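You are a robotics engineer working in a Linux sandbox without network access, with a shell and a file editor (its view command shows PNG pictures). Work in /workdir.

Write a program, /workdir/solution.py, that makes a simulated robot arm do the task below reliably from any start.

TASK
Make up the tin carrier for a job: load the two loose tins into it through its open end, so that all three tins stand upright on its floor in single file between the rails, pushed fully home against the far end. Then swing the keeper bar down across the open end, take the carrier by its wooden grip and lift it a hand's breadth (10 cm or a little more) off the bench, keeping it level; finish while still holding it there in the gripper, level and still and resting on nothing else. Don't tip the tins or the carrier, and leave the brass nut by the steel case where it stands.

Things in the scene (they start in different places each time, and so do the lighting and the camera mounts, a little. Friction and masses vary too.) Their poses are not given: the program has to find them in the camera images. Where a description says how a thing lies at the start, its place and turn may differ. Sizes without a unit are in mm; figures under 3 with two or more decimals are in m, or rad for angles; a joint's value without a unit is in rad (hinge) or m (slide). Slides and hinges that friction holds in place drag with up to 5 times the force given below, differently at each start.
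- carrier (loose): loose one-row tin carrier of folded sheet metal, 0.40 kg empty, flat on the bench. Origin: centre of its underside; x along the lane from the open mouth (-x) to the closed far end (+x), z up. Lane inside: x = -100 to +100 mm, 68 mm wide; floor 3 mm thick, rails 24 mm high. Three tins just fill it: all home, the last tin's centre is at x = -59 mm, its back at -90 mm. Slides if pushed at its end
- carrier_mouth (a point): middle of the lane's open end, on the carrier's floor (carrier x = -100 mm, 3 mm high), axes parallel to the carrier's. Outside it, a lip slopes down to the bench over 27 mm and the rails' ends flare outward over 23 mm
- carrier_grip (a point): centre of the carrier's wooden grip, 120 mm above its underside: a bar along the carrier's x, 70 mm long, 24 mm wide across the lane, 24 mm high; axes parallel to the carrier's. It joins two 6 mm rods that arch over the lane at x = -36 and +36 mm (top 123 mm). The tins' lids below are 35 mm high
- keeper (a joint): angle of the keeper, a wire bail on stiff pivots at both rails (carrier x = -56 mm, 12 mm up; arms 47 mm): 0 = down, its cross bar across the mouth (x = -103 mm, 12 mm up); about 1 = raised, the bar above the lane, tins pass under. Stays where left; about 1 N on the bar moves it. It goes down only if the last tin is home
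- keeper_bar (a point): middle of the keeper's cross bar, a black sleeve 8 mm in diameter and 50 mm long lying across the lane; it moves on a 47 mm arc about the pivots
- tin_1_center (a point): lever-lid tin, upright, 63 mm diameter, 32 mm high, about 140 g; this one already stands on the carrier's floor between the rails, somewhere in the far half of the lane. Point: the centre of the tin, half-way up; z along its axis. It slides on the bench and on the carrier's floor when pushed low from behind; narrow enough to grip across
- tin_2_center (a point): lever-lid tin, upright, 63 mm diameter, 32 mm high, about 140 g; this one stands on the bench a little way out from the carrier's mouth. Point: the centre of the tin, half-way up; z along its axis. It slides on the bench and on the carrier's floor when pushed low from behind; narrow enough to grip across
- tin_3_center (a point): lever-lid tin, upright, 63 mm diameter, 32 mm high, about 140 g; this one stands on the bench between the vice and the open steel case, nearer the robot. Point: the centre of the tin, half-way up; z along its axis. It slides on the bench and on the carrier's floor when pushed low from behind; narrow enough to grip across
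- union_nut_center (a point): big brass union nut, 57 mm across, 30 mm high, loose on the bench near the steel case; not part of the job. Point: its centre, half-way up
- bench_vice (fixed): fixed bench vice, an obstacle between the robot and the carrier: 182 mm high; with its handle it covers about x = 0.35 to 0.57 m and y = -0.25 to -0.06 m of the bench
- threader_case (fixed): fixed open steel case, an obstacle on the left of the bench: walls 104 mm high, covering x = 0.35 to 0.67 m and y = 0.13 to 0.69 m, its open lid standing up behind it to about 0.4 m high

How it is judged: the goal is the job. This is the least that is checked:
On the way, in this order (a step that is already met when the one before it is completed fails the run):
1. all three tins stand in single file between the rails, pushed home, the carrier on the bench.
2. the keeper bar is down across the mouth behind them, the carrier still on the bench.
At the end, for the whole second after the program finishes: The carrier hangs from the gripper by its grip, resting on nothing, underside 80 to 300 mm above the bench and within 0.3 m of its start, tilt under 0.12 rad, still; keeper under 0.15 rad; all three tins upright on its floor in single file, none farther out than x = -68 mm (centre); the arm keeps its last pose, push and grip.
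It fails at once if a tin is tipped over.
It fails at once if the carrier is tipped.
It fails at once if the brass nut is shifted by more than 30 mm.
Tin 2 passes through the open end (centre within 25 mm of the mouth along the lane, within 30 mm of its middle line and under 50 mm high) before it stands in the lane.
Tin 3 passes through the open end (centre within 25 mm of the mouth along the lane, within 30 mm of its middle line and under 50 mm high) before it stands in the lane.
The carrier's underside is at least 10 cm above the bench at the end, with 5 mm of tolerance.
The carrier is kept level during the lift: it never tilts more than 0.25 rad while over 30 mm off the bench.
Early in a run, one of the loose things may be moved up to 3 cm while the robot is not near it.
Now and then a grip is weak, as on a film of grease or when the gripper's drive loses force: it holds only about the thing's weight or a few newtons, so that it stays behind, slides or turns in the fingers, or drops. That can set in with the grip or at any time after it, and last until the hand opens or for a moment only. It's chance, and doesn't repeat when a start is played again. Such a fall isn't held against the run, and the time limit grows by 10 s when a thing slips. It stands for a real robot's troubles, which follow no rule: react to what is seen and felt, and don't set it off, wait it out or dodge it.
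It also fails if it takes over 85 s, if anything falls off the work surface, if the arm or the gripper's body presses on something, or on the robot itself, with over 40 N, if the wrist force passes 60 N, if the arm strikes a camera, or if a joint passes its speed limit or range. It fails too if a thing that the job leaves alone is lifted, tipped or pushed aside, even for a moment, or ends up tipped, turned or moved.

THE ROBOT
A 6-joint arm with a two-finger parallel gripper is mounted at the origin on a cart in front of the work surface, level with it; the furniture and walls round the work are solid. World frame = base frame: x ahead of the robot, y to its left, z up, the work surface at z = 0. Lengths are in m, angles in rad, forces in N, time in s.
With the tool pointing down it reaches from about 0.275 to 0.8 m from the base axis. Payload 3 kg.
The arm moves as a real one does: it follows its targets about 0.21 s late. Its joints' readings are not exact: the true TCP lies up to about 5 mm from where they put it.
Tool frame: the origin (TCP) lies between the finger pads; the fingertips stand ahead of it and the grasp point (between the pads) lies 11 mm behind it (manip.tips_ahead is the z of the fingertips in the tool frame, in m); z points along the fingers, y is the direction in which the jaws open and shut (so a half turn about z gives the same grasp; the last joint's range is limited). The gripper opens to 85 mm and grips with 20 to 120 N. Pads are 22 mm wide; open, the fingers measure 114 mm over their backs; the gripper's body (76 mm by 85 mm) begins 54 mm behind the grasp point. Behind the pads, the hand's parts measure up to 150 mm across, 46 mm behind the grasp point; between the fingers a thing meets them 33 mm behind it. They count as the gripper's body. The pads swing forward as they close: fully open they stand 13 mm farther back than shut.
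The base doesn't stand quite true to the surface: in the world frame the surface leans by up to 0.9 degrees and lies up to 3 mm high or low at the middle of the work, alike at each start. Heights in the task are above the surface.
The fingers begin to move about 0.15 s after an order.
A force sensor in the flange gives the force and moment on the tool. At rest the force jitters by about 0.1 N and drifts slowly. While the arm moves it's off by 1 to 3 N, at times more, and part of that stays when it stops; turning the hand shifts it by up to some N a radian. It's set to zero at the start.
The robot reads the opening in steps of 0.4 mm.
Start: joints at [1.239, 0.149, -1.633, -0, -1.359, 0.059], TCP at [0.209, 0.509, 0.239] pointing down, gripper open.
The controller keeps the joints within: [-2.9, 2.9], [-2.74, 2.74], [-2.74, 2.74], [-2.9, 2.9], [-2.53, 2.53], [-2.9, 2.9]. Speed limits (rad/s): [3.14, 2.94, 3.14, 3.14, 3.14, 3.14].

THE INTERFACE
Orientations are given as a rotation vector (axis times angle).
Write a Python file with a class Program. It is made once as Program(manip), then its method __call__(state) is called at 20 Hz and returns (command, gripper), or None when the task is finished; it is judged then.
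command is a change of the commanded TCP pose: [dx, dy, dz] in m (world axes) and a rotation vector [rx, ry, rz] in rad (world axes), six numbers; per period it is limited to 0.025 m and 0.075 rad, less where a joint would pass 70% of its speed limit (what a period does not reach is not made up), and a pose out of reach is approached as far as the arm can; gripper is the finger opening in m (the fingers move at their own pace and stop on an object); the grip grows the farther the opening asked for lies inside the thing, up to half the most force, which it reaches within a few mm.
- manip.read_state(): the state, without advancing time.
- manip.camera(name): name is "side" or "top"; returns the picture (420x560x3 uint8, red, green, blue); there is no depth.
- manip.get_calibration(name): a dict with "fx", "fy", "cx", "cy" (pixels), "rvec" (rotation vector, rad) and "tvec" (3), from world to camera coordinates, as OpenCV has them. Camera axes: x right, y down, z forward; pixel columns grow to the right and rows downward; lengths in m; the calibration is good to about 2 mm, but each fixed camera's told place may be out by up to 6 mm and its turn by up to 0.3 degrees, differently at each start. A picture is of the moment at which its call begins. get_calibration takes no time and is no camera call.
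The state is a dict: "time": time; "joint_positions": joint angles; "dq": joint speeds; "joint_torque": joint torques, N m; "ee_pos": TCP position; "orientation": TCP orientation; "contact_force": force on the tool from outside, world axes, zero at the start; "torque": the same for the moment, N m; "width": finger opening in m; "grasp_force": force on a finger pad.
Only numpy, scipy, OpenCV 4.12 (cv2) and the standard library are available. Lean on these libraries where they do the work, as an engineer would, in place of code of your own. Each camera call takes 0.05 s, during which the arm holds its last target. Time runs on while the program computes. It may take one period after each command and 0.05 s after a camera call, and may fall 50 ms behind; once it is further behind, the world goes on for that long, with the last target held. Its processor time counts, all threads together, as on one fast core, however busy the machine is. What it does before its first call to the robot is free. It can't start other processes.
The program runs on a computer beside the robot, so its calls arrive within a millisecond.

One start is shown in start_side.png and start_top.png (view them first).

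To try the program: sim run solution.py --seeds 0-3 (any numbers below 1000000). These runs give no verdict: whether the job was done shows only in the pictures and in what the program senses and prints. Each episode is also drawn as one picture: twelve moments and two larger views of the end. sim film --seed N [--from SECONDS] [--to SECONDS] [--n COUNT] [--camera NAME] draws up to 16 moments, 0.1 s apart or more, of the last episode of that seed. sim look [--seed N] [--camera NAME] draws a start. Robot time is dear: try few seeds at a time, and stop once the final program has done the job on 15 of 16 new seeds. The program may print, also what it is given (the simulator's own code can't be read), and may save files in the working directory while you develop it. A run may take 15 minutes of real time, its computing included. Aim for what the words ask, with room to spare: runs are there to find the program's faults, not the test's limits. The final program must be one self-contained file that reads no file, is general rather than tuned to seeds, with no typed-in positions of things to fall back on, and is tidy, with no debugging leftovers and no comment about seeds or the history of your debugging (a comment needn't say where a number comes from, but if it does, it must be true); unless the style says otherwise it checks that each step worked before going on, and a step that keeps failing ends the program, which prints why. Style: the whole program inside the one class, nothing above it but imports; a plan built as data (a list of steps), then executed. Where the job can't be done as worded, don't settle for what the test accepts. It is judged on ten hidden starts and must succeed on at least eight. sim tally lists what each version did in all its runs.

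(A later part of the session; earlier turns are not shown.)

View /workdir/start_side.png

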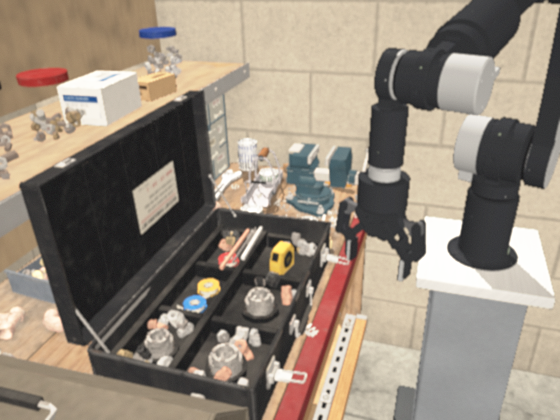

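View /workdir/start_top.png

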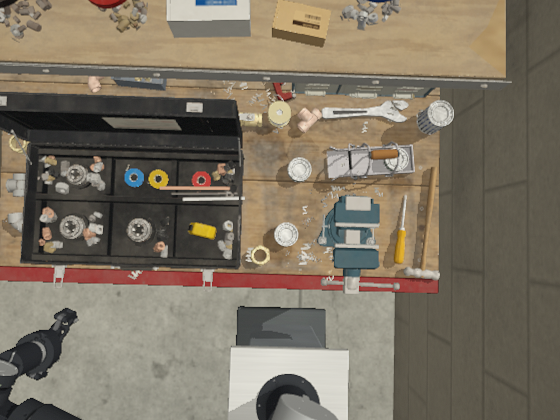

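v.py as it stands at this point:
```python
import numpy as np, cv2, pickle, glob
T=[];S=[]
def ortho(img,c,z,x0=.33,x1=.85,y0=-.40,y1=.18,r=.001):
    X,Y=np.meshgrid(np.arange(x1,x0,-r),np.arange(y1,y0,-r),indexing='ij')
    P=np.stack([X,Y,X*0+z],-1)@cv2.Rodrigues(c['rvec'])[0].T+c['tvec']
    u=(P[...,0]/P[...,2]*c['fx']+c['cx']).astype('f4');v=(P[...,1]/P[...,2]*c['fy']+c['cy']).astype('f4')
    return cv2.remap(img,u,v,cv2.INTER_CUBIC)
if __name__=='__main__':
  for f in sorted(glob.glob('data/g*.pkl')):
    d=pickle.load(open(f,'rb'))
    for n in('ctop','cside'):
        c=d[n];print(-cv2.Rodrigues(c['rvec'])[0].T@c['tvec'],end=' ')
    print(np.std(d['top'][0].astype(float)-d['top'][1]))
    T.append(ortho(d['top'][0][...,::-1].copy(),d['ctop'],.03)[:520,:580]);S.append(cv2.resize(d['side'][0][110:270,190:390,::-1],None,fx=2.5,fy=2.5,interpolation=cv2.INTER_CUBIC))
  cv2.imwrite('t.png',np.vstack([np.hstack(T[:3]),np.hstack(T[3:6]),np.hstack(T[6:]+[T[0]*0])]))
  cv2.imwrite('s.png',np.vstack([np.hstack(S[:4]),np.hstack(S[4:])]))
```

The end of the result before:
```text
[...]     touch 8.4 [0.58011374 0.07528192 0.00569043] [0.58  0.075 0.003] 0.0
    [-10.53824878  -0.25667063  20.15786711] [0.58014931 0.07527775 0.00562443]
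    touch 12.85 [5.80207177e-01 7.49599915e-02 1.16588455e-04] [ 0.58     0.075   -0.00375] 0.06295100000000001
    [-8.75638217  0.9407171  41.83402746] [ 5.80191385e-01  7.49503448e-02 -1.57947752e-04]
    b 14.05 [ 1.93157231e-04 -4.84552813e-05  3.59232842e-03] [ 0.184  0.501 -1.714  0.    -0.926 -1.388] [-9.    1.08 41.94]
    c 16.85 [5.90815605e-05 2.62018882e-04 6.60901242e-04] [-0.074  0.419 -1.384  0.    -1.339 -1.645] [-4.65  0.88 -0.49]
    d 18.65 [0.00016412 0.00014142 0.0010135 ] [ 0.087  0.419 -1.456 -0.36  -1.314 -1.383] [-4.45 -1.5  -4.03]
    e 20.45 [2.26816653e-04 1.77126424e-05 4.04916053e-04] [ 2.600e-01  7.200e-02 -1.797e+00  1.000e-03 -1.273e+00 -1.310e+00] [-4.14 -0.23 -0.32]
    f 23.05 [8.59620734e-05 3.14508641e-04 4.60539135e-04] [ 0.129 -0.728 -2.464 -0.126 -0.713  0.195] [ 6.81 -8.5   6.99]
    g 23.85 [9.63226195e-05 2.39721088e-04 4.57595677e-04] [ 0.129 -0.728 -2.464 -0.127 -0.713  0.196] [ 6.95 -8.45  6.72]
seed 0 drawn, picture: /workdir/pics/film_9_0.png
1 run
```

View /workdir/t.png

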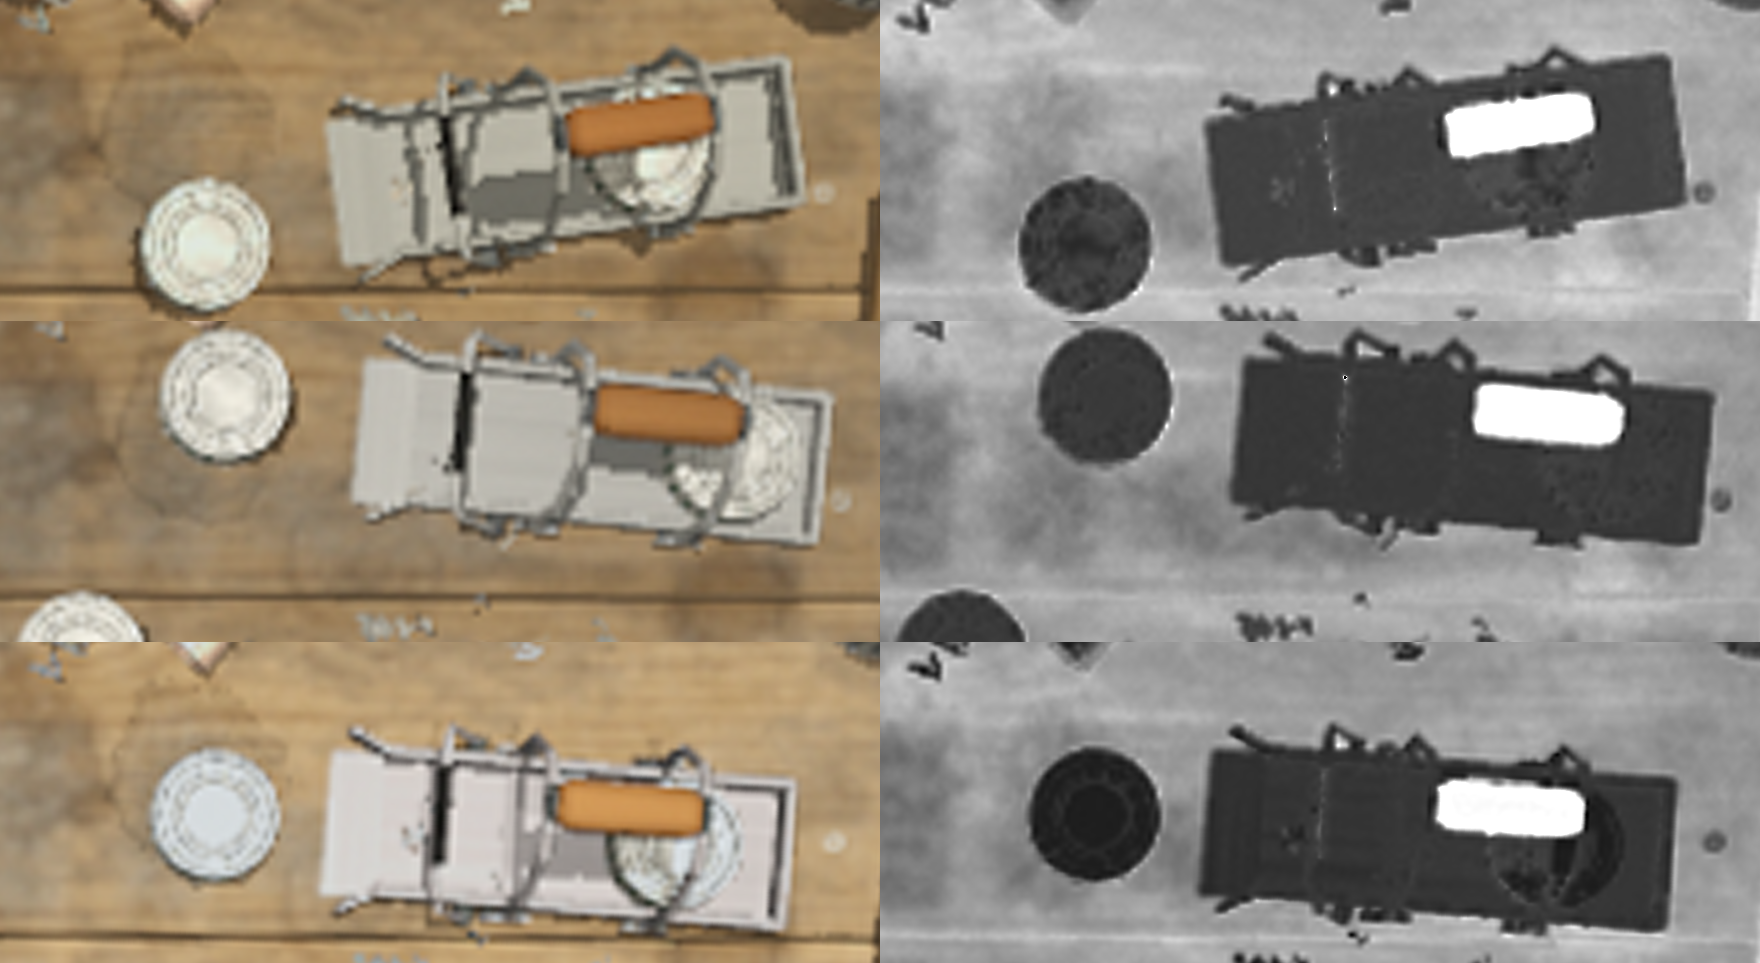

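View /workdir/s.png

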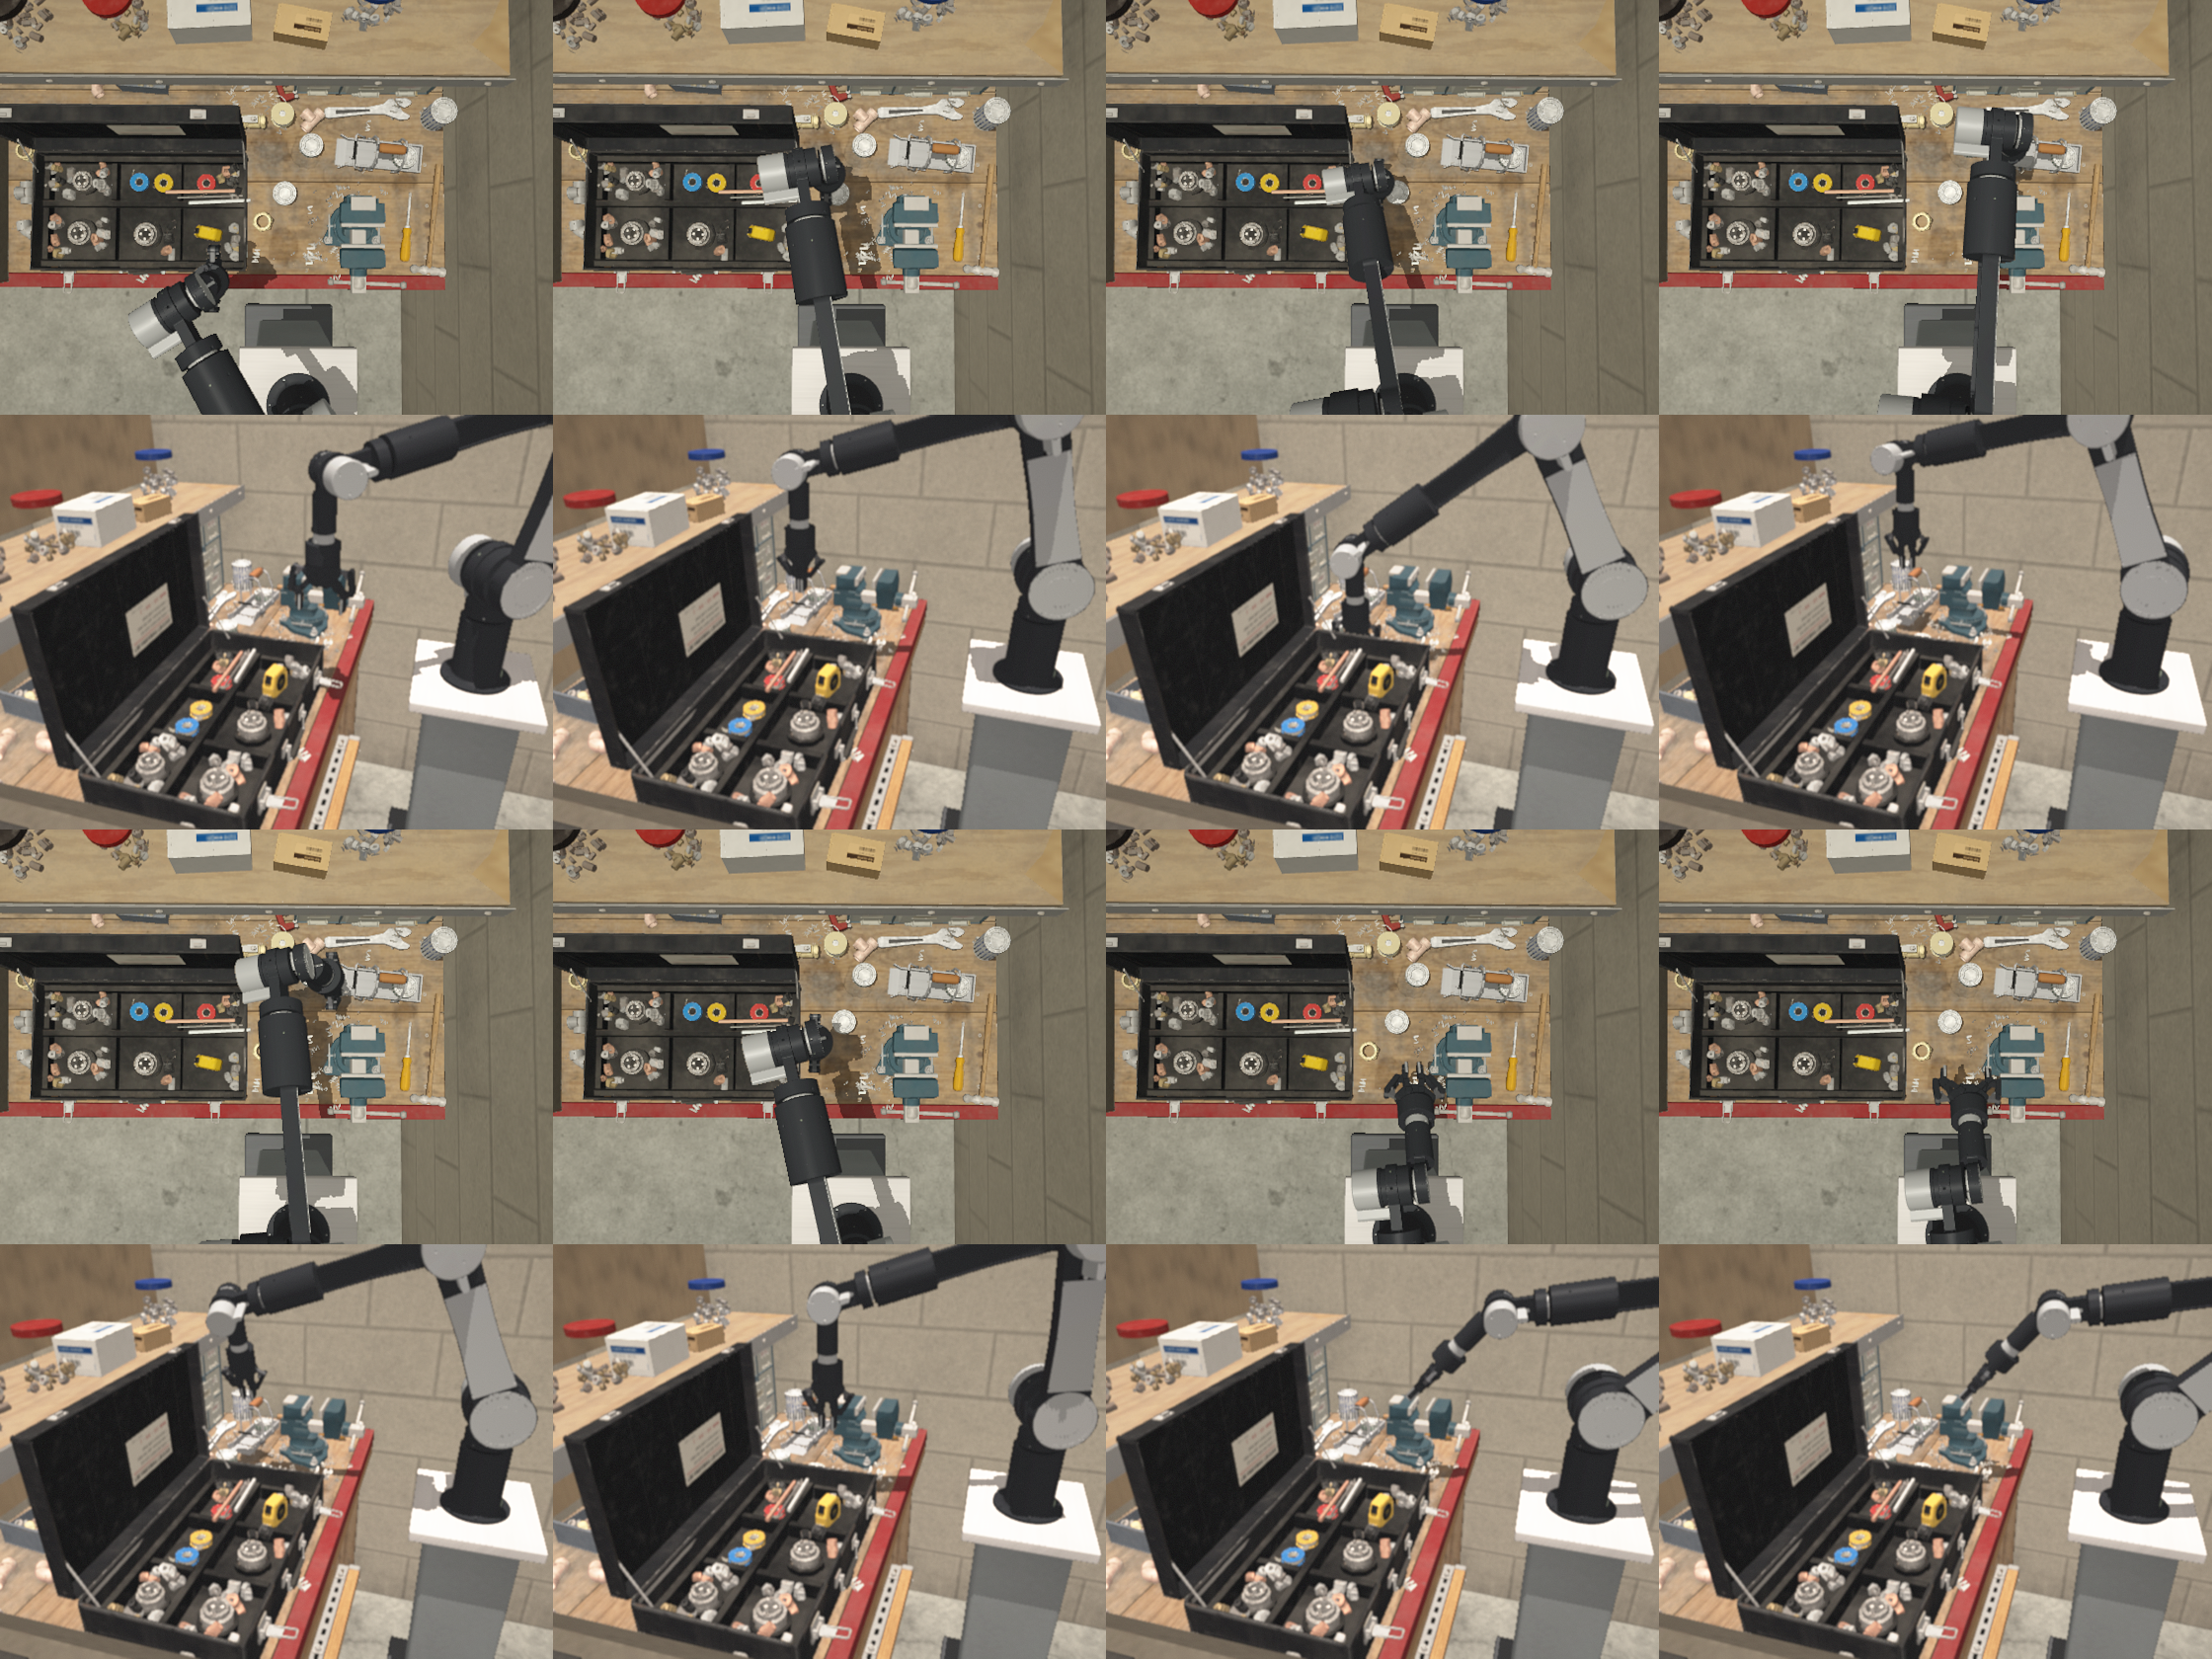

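```bash
cd /workdir; python3 - <<'E'
import pickle,numpy as np,cv2
from scipy.optimize import least_squares
from scipy.spatial.transform import Rotation as R
np.set_printoptions(precision=4,suppress=True,linewidth=150)
log,im,cal=pickle.load(open('data/ex.pkl','rb'))
for l in log:
    t=l['time']
    if 4.2<t<6.2 or 8.1<t<10.3 or 12.6<t<13.3: print(round(t,2),l['cp'][2].round(4),l['ee_pos'][2].round(4),l['contact_force'].round(1),l['w'],round(l['width'],4),round(l['grasp_force'],1))
def fk(p,l):
    q=l['joint_positions'];h,a,b,c=p
    a2=q[1];a3=q[1]-q[2]
    r=a*np.sin(a2)+b*np.sin(a3);z=h+a*np.cos(a2)+b*np.cos(a3)
    return np.array([r*np.cos(q[0]),r*np.sin(q[0]),z])+c*R.from_rotvec(l['orientation']).apply([0,0,1])-l['ee_pos']
s=least_squares(lambda p:np.concatenate([fk(p,l) for l in log[::5]]),[.3,.5,.5,.3]);print(s.x,np.abs(s.fun).max())
def ray(c,u,v):
    Rm=cv2.Rodrigues(c['rvec'])[0];return -Rm.T@c['tvec'],Rm.T@np.array([(u-c['cx'])/c['fx'],(v-c['cy'])/c['fy'],1])
t,sd,_=im['look']
cv2.imwrite('t.png',np.hstack([cv2.resize(t[80:240,170:330,::-1],None,fx=5,fy=5),cv2.resize(sd[80:240,140:300,::-1],None,fx=5,fy=5)]))
T=[cv2.resize(im[k][0][220:320,260:360,::-1],None,fx=5,fy=5,interpolation=2) for k in 'fg']+[cv2.resize(im['b'][0][130:230,195:295,::-1],None,fx=5,fy=5,interpolation=2)]
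cv2.imwrite('s.png',np.hstack(T))
E
```

View /workdir/t.png

View /workdir/pics/film_9_0.png

```text
4.25 0.1988 0.2005 [-4.9  0.4 -0.2] 0 0.0 0.0
4.3 0.1952 0.2005 [-4.9  0.3 -0.3] 0 0.0 0.0
4.35 0.1897 0.2003 [-5.1  0.  -0.6] 0 0.0 0.0
4.4 0.1823 0.1999 [-5.4  0.3 -0.3] 0 0.0 0.0
4.45 0.1734 0.1988 [-5.1  0.3 -0.4] 0 0.0 0.0
4.5 0.1633 0.1964 [-4.5 -0.1  1. ] 0 0.0 0.0
4.55 0.1521 0.1911 [-3.7  1.   0.6] 0 0.0 0.0
4.6 0.1402 0.1833 [-4.   0.6  1. ] 0 0.0 0.0
4.65 0.1277 0.1738 [-4.1 -0.1 -0.1] 0 0.0 0.0
4.7 0.115 0.1636 [-5.  -0.7  1. ] 0 0.0 0.0
4.75 0.1023 0.1528 [-5.  -1.1  0.8] 0 0.0 0.0
4.8 0.0898 0.1416 [-5.1 -0.2 -0.2] 0 0.0 0.0
4.85 0.0779 0.1299 [-4.3 -1.  -0.2] 0 0.0 0.0
4.9 0.0667 0.1178 [-4.1 -0.6  0.6] 0 0.0 0.0
4.95 0.0566 0.1057 [-4.   0.1 -0. ] 0 0.0 0.0
5.0 0.0477 0.0937 [-4.  -0.6 -0.1] 0 0.0 0.0
5.05 0.0403 0.0822 [-4.5 -0.3 -0.4] 0 0.0 0.0
5.1 0.0348 0.0715 [-5.9  0.3 -1.2] 0 0.0 0.0
5.15 0.0312 0.0616 [-6.6 -0.5 -1.1] 0 0.0 0.0
5.2 0.03 0.053 [-4.5 -0.8 -1.1] 0 0.0 0.0
5.25 0.03 0.0459 [-4.7 -1.5 -0.3] 0 0.0 0.0
5.3 0.03 0.0404 [-3.7  0.1 -1.2] 0 0.0 0.0
5.35 0.03 0.0366 [-4.6  0.5  0.1] 0 0.0 0.0
5.4 0.03 0.0344 [-4.8  0.5 -0.8] 0 0.0 0.0
5.45 0.03 0.0331 [-4.7 -0.3  0.3] 0 0.0 0.0
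5.5 0.03 0.0325 [-4.8 -0.3 -0.1] 0 0.0 0.0
5.55 0.03 0.0321 [-4.4 -0.1  0.4] 0 0.0 0.0
5.6 0.03 0.0319 [-4.8 -0.2  0.1] 0 0.0 0.0
5.65 0.03 0.0316 [-4.9  0.   0.2] 0 0.0 0.0
5.7 0.03 0.0314 [-4.7 -0.2 -0. ] 0 0.0 0.0
5.75 0.0295 0.0312 [-4.3 -0.3  0.1] 0 0.0 0.0
5.8 0.029 0.031 [-4.5  0.   0. ] 0 0.0 0.0
5.85 0.0285 0.0308 [-4.4  0.1 -0. ] 0 0.0 0.0
5.9 0.028 0.0305 [-4.4 -0.3  0.3] 0 0.0 0.0
5.95 0.0275 0.0301 [-4.  -0.2  0.1] 0 0.0 0.0
6.0 0.027 0.0296 [-4.   0.3  0.3] 0 0.0 0.0
6.05 0.0265 0.0291 [-4.6  0.2  0.1] 0 0.0 0.0
6.1 0.026 0.0286 [-4.4  0.8 -0.1] 0 0.0 0.0
6.15 0.0255 0.0281 [-4.3  0.4 -0.1] 0 0.0 0.0
8.15 0.0055 0.0081 [-4.4  0.4  0.3] 0 0.0 0.0
8.2 0.005 0.0076 [-4.4  0.3  0.3] 0 0.0 0.0
8.25 0.0045 0.0071 [-4.5 -0.2  0.6] 0 0.0 0.0
8.3 0.004 0.0066 [-4.4  0.1  0.5] 0 0.0 0.0
8.35 0.0035 0.0061 [-4.9 -0.4  1. ] 0 0.0 0.0
8.4 0.003 0.0057 [-7.1 -0.1 10.5] 0 0.0 4.8
8.45 0.003 0.0056 [-7.8  0.4 18.9] 0 0.0 9.1
8.5 0.003 0.0056 [-7.7  0.4 18.7] 0 0.0 9.1
8.55 0.003 0.0056 [-8.1  0.3 18.7] 0 0.0 9.1
8.6 0.003 0.0056 [-10.3  -0.3  20.3] 0 0.0 9.8
8.65 0.003 0.0056 [-10.3  -0.4  20.2] 0 0.0 9.9
8.7 0.003 0.0056 [-10.3  -0.2  20.2] 0 0.0 9.9
8.75 0.003 0.0056 [-10.5  -0.3  20.1] 0 0.0 9.9
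8.8 0.003 0.0056 [-10.4  -0.3  20.3] 0 0.0 9.9
8.85 0.003 0.0056 [-10.3  -0.3  20.2] 0 0.0 9.9
8.9 0.003 0.0056 [-10.5  -0.3  20.2] 0 0.0 9.9
8.95 0.0038 0.0056 [-10.6  -0.2  20.3] 0 0.0 9.9
9.0 0.0058 0.0056 [-10.5  -0.3  20.2] 0 0.0 9.9
9.05 0.0088 0.0056 [-10.4  -0.4  20.2] 0 0.0 9.9
9.1 0.0125 0.0056 [-10.5  -0.1  20.3] 0 0.0 9.9
9.15 0.0165 0.0056 [-10.4  -0.3  20.2] 0 0.0 9.9
9.2 0.0205 0.0056 [-8.9 -0.1 18.5] 0 0.0 9.1
9.25 0.0242 0.006 [-5.2 -0.2 -0.3] 0 0.0 0.0
9.3 0.0272 0.0075 [-4.6 -0.2 -1.1] 0 0.0 0.0
9.35 0.0292 0.0103 [-3.7  0.2 -1.3] 0 0.0 0.0
9.4 0.03 0.0141 [-5.5 -0.2 -0.3] 0 0.0 0.0
9.45 0.03 0.018 [-4.7  0.1 -0. ] 0.063 0.0 0.0
9.5 0.03 0.0214 [-4.6  0.2 -0.7] 0.063 0.0 0.0
9.55 0.03 0.0239 [-4.5  0.  -0.6] 0.063 0.0 0.0
9.6 0.03 0.0256 [-4.6 -0.4  0.1] 0.063 0.0059 0.0
9.65 0.03 0.0268 [-4.7 -0.8 -0.2] 0.063 0.0133 0.0
9.7 0.03 0.0279 [-4.6 -0.5 -0.5] 0.063 0.0207 0.0
9.75 0.03 0.0286 [-4.8 -0.7 -0.5] 0.063 0.0282 0.0
9.8 0.03 0.0291 [-4.7 -0.3 -0.4] 0.063 0.0356 0.0
9.85 0.03 0.0294 [-4.4 -0.3  0. ] 0.063 0.0434 0.0
9.9 0.03 0.0296 [-4.9 -0.2 -0.2] 0.063 0.0508 0.0
9.95 0.03 0.0298 [-4.7 -0.4  0. ] 0.063 0.0579 0.0
10.0 0.03 0.03 [-4.8 -0.6 -0.2] 0.063 0.063 0.0
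10.05 0.03 0.0301 [-5.  -0.3 -0.4] 0.063 0.063 0.0
10.1 0.03 0.0302 [-4.8 -0.3 -0. ] 0.063 0.063 0.0
10.15 0.03 0.0303 [-4.7 -0.1 -0.2] 0.063 0.063 0.0
10.2 0.03 0.0303 [-4.8 -0.3 -0.2] 0.063 0.063 0.0
10.25 0.03 0.0304 [-4.9 -0.3 -0. ] 0.063 0.063 0.0
12.65 -0.0008 0.0029 [-4.3  0.5  0.3] 0.063 0.063 0.0
12.7 -0.0015 0.0021 [-4.4  0.1  0.1] 0.063 0.063 0.0
12.75 -0.0023 0.0014 [-4.8  0.3  0.6] 0.063 0.063 0.0
12.8 -0.003 0.0006 [-4.2  0.8  0.2] 0.063 0.063 0.0
12.85 -0.0038 0.0001 [-6.7  0.5 16.6] 0.063 0.063 8.0
12.9 -0.0038 -0.0 [-6.5  1.  27. ] 0.063 0.063 13.3
12.95 -0.0038 -0.0 [-6.7  0.9 29.5] 0.063 0.063 14.6
13.0 -0.0038 -0.0001 [-6.5  1.1 34.1] 0.063 0.063 16.9
13.05 -0.0038 -0.0001 [-8.   0.9 38.2] 0.063 0.063 18.9
13.1 -0.0038 -0.0001 [-8.7  0.9 39.3] 0.063 0.063 19.6
13.15 -0.0038 -0.0001 [-8.6  0.9 40.3] 0.063 0.063 20.0
13.2 -0.0038 -0.0002 [-8.7  1.  41.1] 0.063 0.063 20.3
13.25 -0.0038 -0.0002 [-8.8  0.9 41.5] 0.063 0.063 20.5
[0.3067 0.3928 0.4987 0.3507] 0.036511536725076704
```

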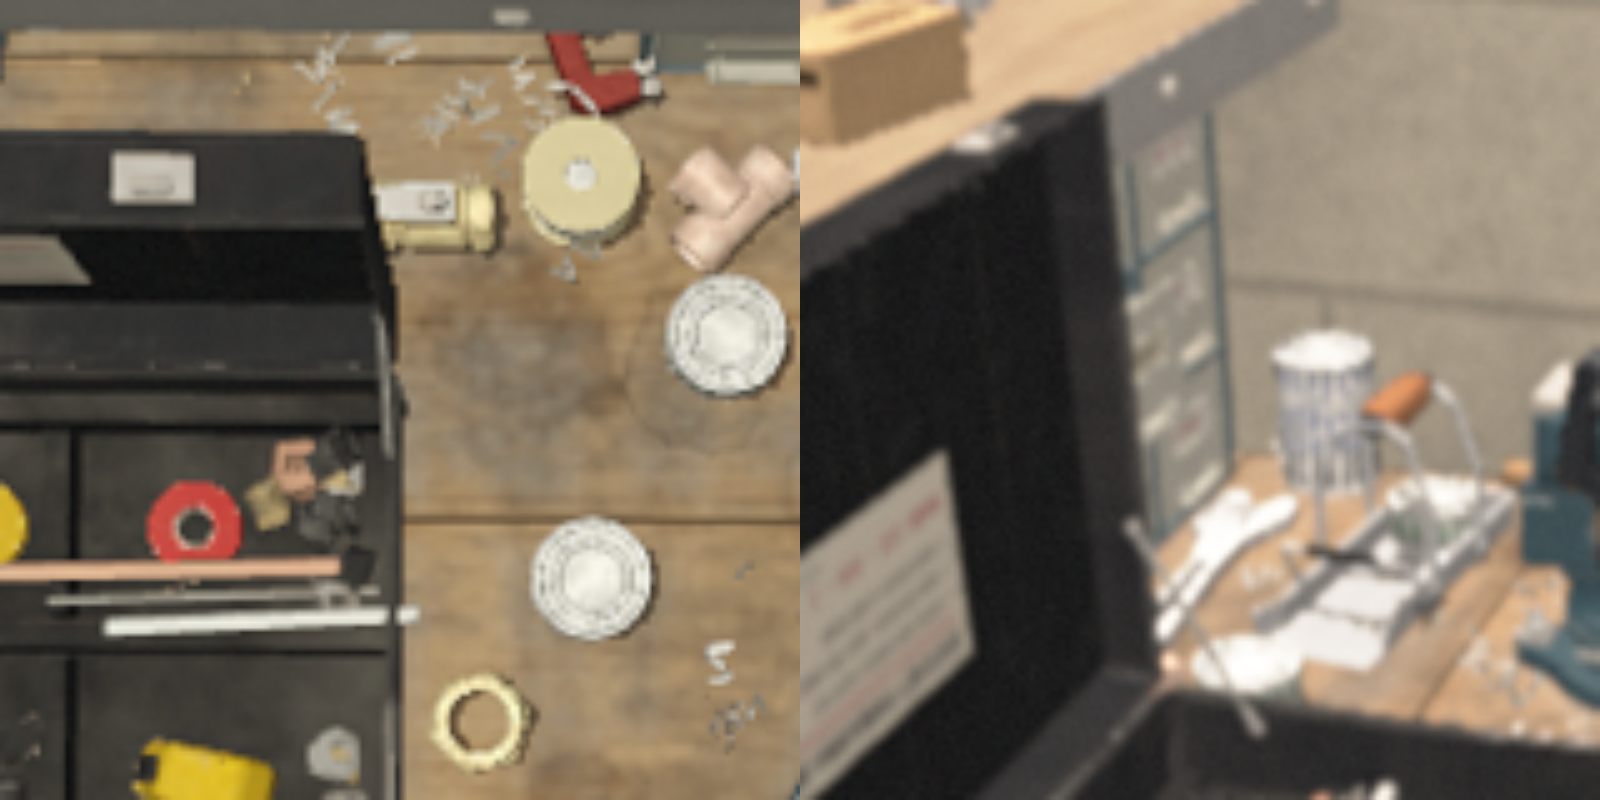

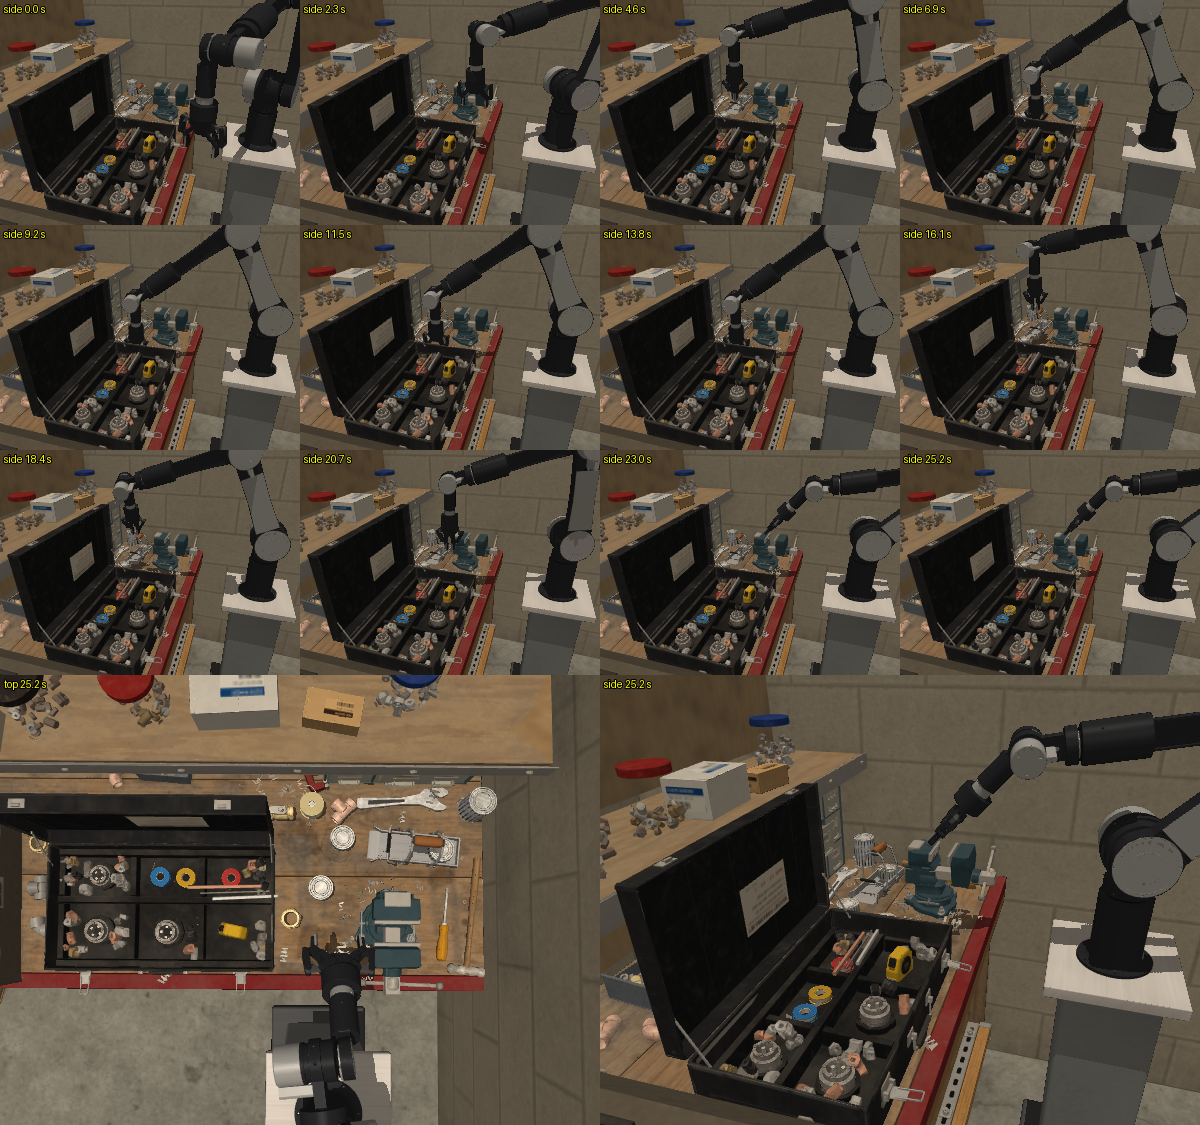

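```bash
cd /workdir; python3 - <<'E'
import pickle,numpy as np,cv2
from scipy.optimize import least_squares
from scipy.spatial.transform import Rotation as R
np.set_printoptions(precision=4,suppress=True,linewidth=150)
log,im,cal=pickle.load(open('data/ex.pkl','rb'))
def fk(p,l):
    q=l['joint_positions'];h,a,b,c,d,e,f,g=p
    a2=q[1];a3=q[1]-q[2]
    r=e+a*np.sin(a2)+b*np.sin(a3)+f*np.cos(a3);z=h+a*np.cos(a2)+b*np.cos(a3)-f*np.sin(a3)
    ax=(R.from_euler('ZYZ',[q[0],a3,q[3]*SG])).apply([0,1,0])
    return np.array([r*np.cos(q[0])-d*np.sin(q[0]),r*np.sin(q[0])+d*np.cos(q[0]),z])+g*ax+c*R.from_rotvec(l['orientation']).apply([0,0,1])-l['ee_pos']
for SG in(1,-1):
  s=least_squares(lambda p:np.concatenate([fk(p,l) for l in log[::5]]),[.3,.5,.5,.3,0,0,0,0]);print(s.x,np.abs(s.fun).max())
def ray(c,u,v):
    Rm=cv2.Rodrigues(c['rvec'])[0];return -Rm.T@c['tvec'],Rm.T@np.array([(u-c['cx'])/c['fx'],(v-c['cy'])/c['fy'],1])
def tri(a,b):
    o,d=ray(cal['top'],*a);o2,d2=ray(cal['side'],*b)
    t=np.linalg.lstsq(np.c_[d,-d2],o2-o,rcond=None)[0];return o+d*t[0],o2+d2*t[1]
print('lid front corner',tri((170+370/5,80+228/5),(140+(1105-800)/5,80+100/5)))
print('lid back corner',tri((170+360/5,80+138/5),(140+(1045-800)/5,80+97/5)))
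def onz(u,v,z):
    o,d=ray(cal['top'],u,v);return o+d*(z-o[2])/d[2]
print(onz(170+398/5,80+375/5,.104),onz(170+403/5,80+700/5,.104),onz(170+418/5,80+612/5,.11))
from v import ortho
T=[]
for k in 'bcd':
    st=im[k][2];w=st['ee_pos']-.35*R.from_rotvec(st['orientation']).apply([0,0,1]);print(w)
    o=ortho(im[k][0][...,::-1].copy(),cal['top'],w[2],w[0]-.15,w[0]+.15,w[1]-.1,w[1]+.2,.0005)[:600,:600].copy()
    for i in range(0,600,100): o[i,:]=o[:,i]=(0,255,0)
    cv2.circle(o,(400,300),4,(0,0,255),-1);T.append(o)
cv2.imwrite('t.png',np.hstack(T))
E
```

View /workdir/t.png

```text
[ 0.283   0.3768  0.5043  0.3106  0.0181 -0.     -0.     -0.0504] 1.7884105307786058e-10
[ 0.2776  0.373   0.5045  0.3039 -0.0818 -0.0001 -0.0027  0.0497] 0.0038869337688901134
lid front corner (array([0.6805, 0.1383, 0.3986]), array([0.6768, 0.1367, 0.3978]))
lid back corner (array([0.7159, 0.1424, 0.3997]), array([0.7069, 0.1383, 0.3973]))
[0.6672 0.139  0.104 ] [0.5033 0.1357 0.104 ] [0.5471 0.1282 0.11  ]
[0.5803 0.0749 0.3498]
[ 0.64   -0.0798  0.5507]
[0.64   0.0397 0.5299]
```

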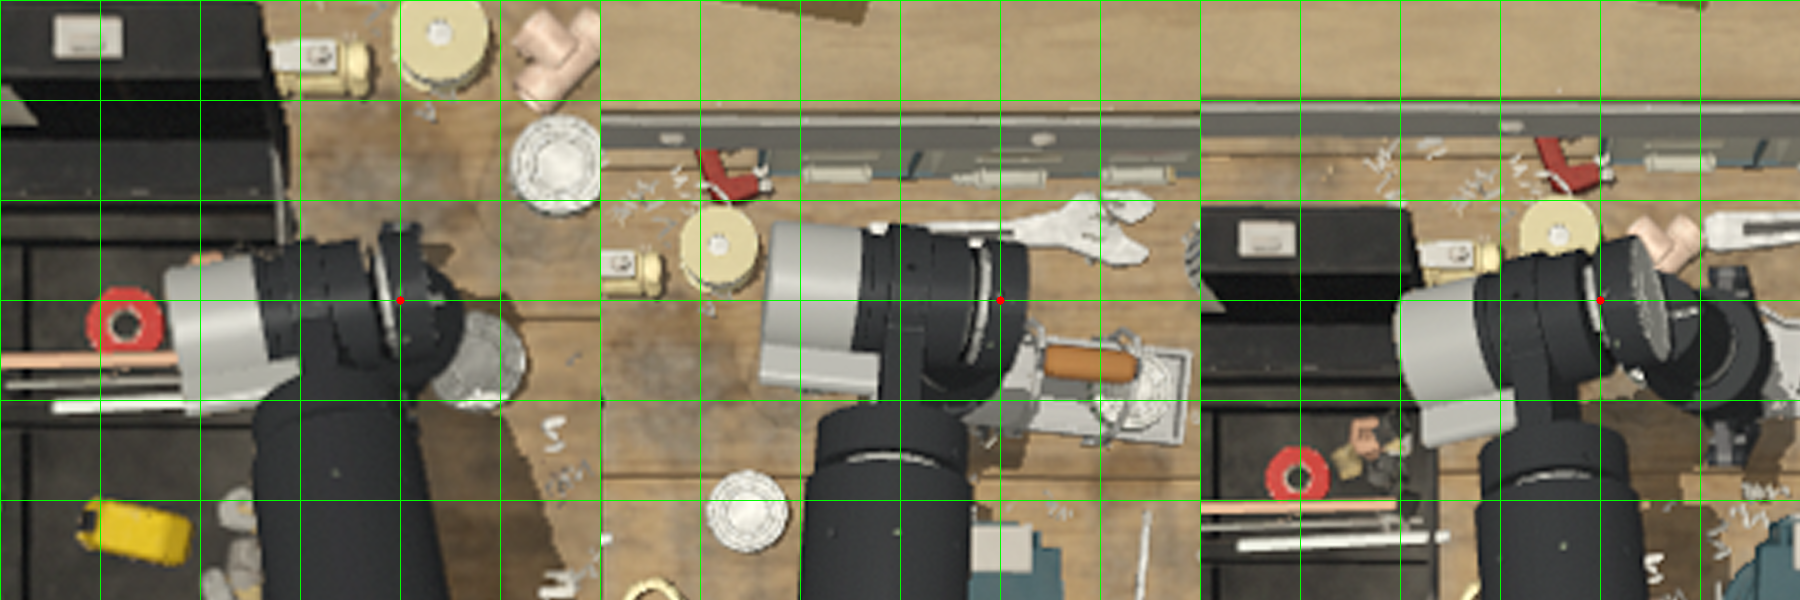

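```bash
cd /workdir; cat > solution.py <<'E'
import itertools
from collections import Counter
from types import SimpleNamespace

import cv2
import numpy as np
from scipy import ndimage
from scipy.optimize import least_squares
from scipy.spatial.transform import Rotation


class Program:
    """Loads two tins into the carrier, closes its keeper and lifts it.

    Each tin is set down before the mouth and pushed in with the fingertips.
    Seeing where it then stands calibrates the top camera against the arm;
    touching the bench calibrates the height. Actions are generators that
    yield once per control period. Units: m, rad, N, s.
    """

    class Fault(Exception):
        """A step did not work; the message says why."""

    PERIOD = 0.05
    MAX_TRIES = 4
    UP = np.array([0.0, 0.0, 1.0])

    # Tins and nut.
    TIN_RADIUS, TIN_HEIGHT = 0.0315, 0.032
    NUT_RADIUS, NUT_HEIGHT = 0.030, 0.030

    # The carrier, in its own frame.
    FLOOR, RAIL_HEIGHT, HALF_WIDTH = 0.003, 0.024, 0.037
    LIP_X, FAR_END_X = -0.127, 0.103
    GRIP_Z, GRIP_LENGTH, GRIP_WIDTH = 0.120, 0.070, 0.024
    PIVOT_X, PIVOT_Z, KEEPER_ARM, BAR_RADIUS = -0.056, 0.012, 0.047, 0.004
    STAGE_X = -0.162  # a tin's centre when lined up before the mouth
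    INSIDE_X = -0.066  # ... when far enough in to make room for the next
    HOME_X = -0.059  # ... when it is the last of three and all are home

    # The fixed furniture: (x from, x to, y from, y to, height).
    CASE = (0.35, 0.67, 0.13, 0.69, 0.104)
    CASE_LID = (0.67, 0.72, 0.13, 0.69, 0.40)
    VICE_BASE = (0.35, 0.57, -0.25, -0.06, 0.06)
    VICE_JAWS = (0.35, 0.57, -0.25, -0.09, 0.182)
    WORK_AREA = (0.33, 0.82, -0.42, 0.16)
    CELL = 0.002  # resolution of the bench maps

    # The hand and wrist.
    OPEN, PUSHER = 0.085, 0.020  # finger openings
    PAD_HALF_WIDTH, FINGER_THICKNESS = 0.011, 0.0145
    WRIST_BACK, HOUSING_LENGTH, HOUSING_RADIUS = 0.31, 0.125, 0.036

    # Motion.
    TRAVEL_Z = 0.165
    FAR_VIEW = (0.37, 0.18)  # hand positions that leave the whole bench ...
    NEAR_VIEW = (0.53, 0.09)  # ... or just the carrier's end of it in sight
    FAST, TURN_RATE, FEEL = 0.42, 1.35, 0.015
    LIFT = 0.135

    def __init__(self, manip):
        self.manip = manip
        self.cameras = {name: self.read_camera_model(name) for name in ("top", "side")}
        self.state = None
        self.position = self.rotation = None  # the commanded TCP pose
        self.opening = self.OPEN
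        self.scene = None
        self.lid_pattern = None
        self.camera_shift = np.zeros(2)  # arm coordinates minus camera coordinates
        self.bench_z = None
        self.runner = self.execute(self.build_plan())

    def __call__(self, state):
        self.state = state
        if self.position is None:
            self.position = np.array(state["ee_pos"])
            self.rotation = Rotation.from_rotvec(state["orientation"])
        position, rotation = self.position, self.rotation
        try:
            next(self.runner)
        except StopIteration:
            return None
        turn = (self.rotation * rotation.inv()).as_rotvec()
        return np.r_[self.position - position, turn], self.opening

    # ------------------------------------------------------------------ plan

    def build_plan(self):
        """Steps: name, action, its arguments, and how many steps to go back on a fault."""
        return [
            ("survey the bench", self.survey, (), 0),
            ("line up the first loose tin", self.line_up_tin, (2,), 0),
            ("push the first loose tin in", self.push_tin_in, (), 1),
            ("line up the last tin", self.line_up_tin, (1,), 0),
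            ("push the tins home", self.push_tins_home, (), 1),
            ("close the keeper", self.close_keeper, (), 1),
            ("lift the carrier", self.lift_carrier, (), 1),
        ]

    def execute(self, plan):
        faults = Counter()
        index = 0
        while index < len(plan):
            name, action, arguments, go_back = plan[index]
            try:
                if self.scene is None:
                    yield from self.look(self.FAR_VIEW)
                yield from action(*arguments)
            except self.Fault as fault:
                faults[name] += 1
                self.say(f"{name}: {fault}")
                if faults[name] >= self.MAX_TRIES:
                    self.say(f"giving up: '{name}' failed {faults[name]} times")
                    return
                self.scene = None
                index -= go_back
            else:
                self.say(f"{name}: done")
                index += 1

    def say(self, text):
        print(f"[{self.state['time']:5.1f} s] {text}")

    def require(self, condition, complaint):
        if not condition:
            raise self.Fault(complaint)

    # ----------------------------------------------------------------- steps

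    def survey(self):
        self.require(len(self.scene.tins) == 2, f"{len(self.scene.tins)} loose tins seen, not 2")
        self.require(self.scene.nut is not None, "the brass nut is not seen")
        yield from self.wait(0)

    def line_up_tin(self, loose):
        """With `loose` tins still outside, stand the nearest one before the mouth."""
        if len(self.scene.tins) < loose or self.is_lined_up():
            return
        if self.on_carrier(self.scene.tins[0])[0] > -0.25 and abs(self.on_carrier(self.scene.tins[0])[1]) < 0.08:
            yield from self.look(self.NEAR_VIEW)
        tin = self.scene.tins[0]
        yaw, lean = self.choose_tin_grasp(tin)
        grasp = self.tin_grasp_pose(tin, yaw, lean)
        path = self.choose_carry_path(tin, yaw, lean)

        self.opening = self.OPEN
        yield from self.travel_over(*grasp)
        yield from self.lower_past_tin(*grasp)
        yield from self.grip(2 * self.TIN_RADIUS)
        try:
            for pose in path:
                yield from self.move(*pose, speed=0.25, watch=self.watch_tin)
            yield from self.move(np.r_[self.position[:2], min(self.position[2], grasp[0][2] + 0.014)],
                                 speed=0.15, watch=self.watch_tin)
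        finally_fault
E
echo
```

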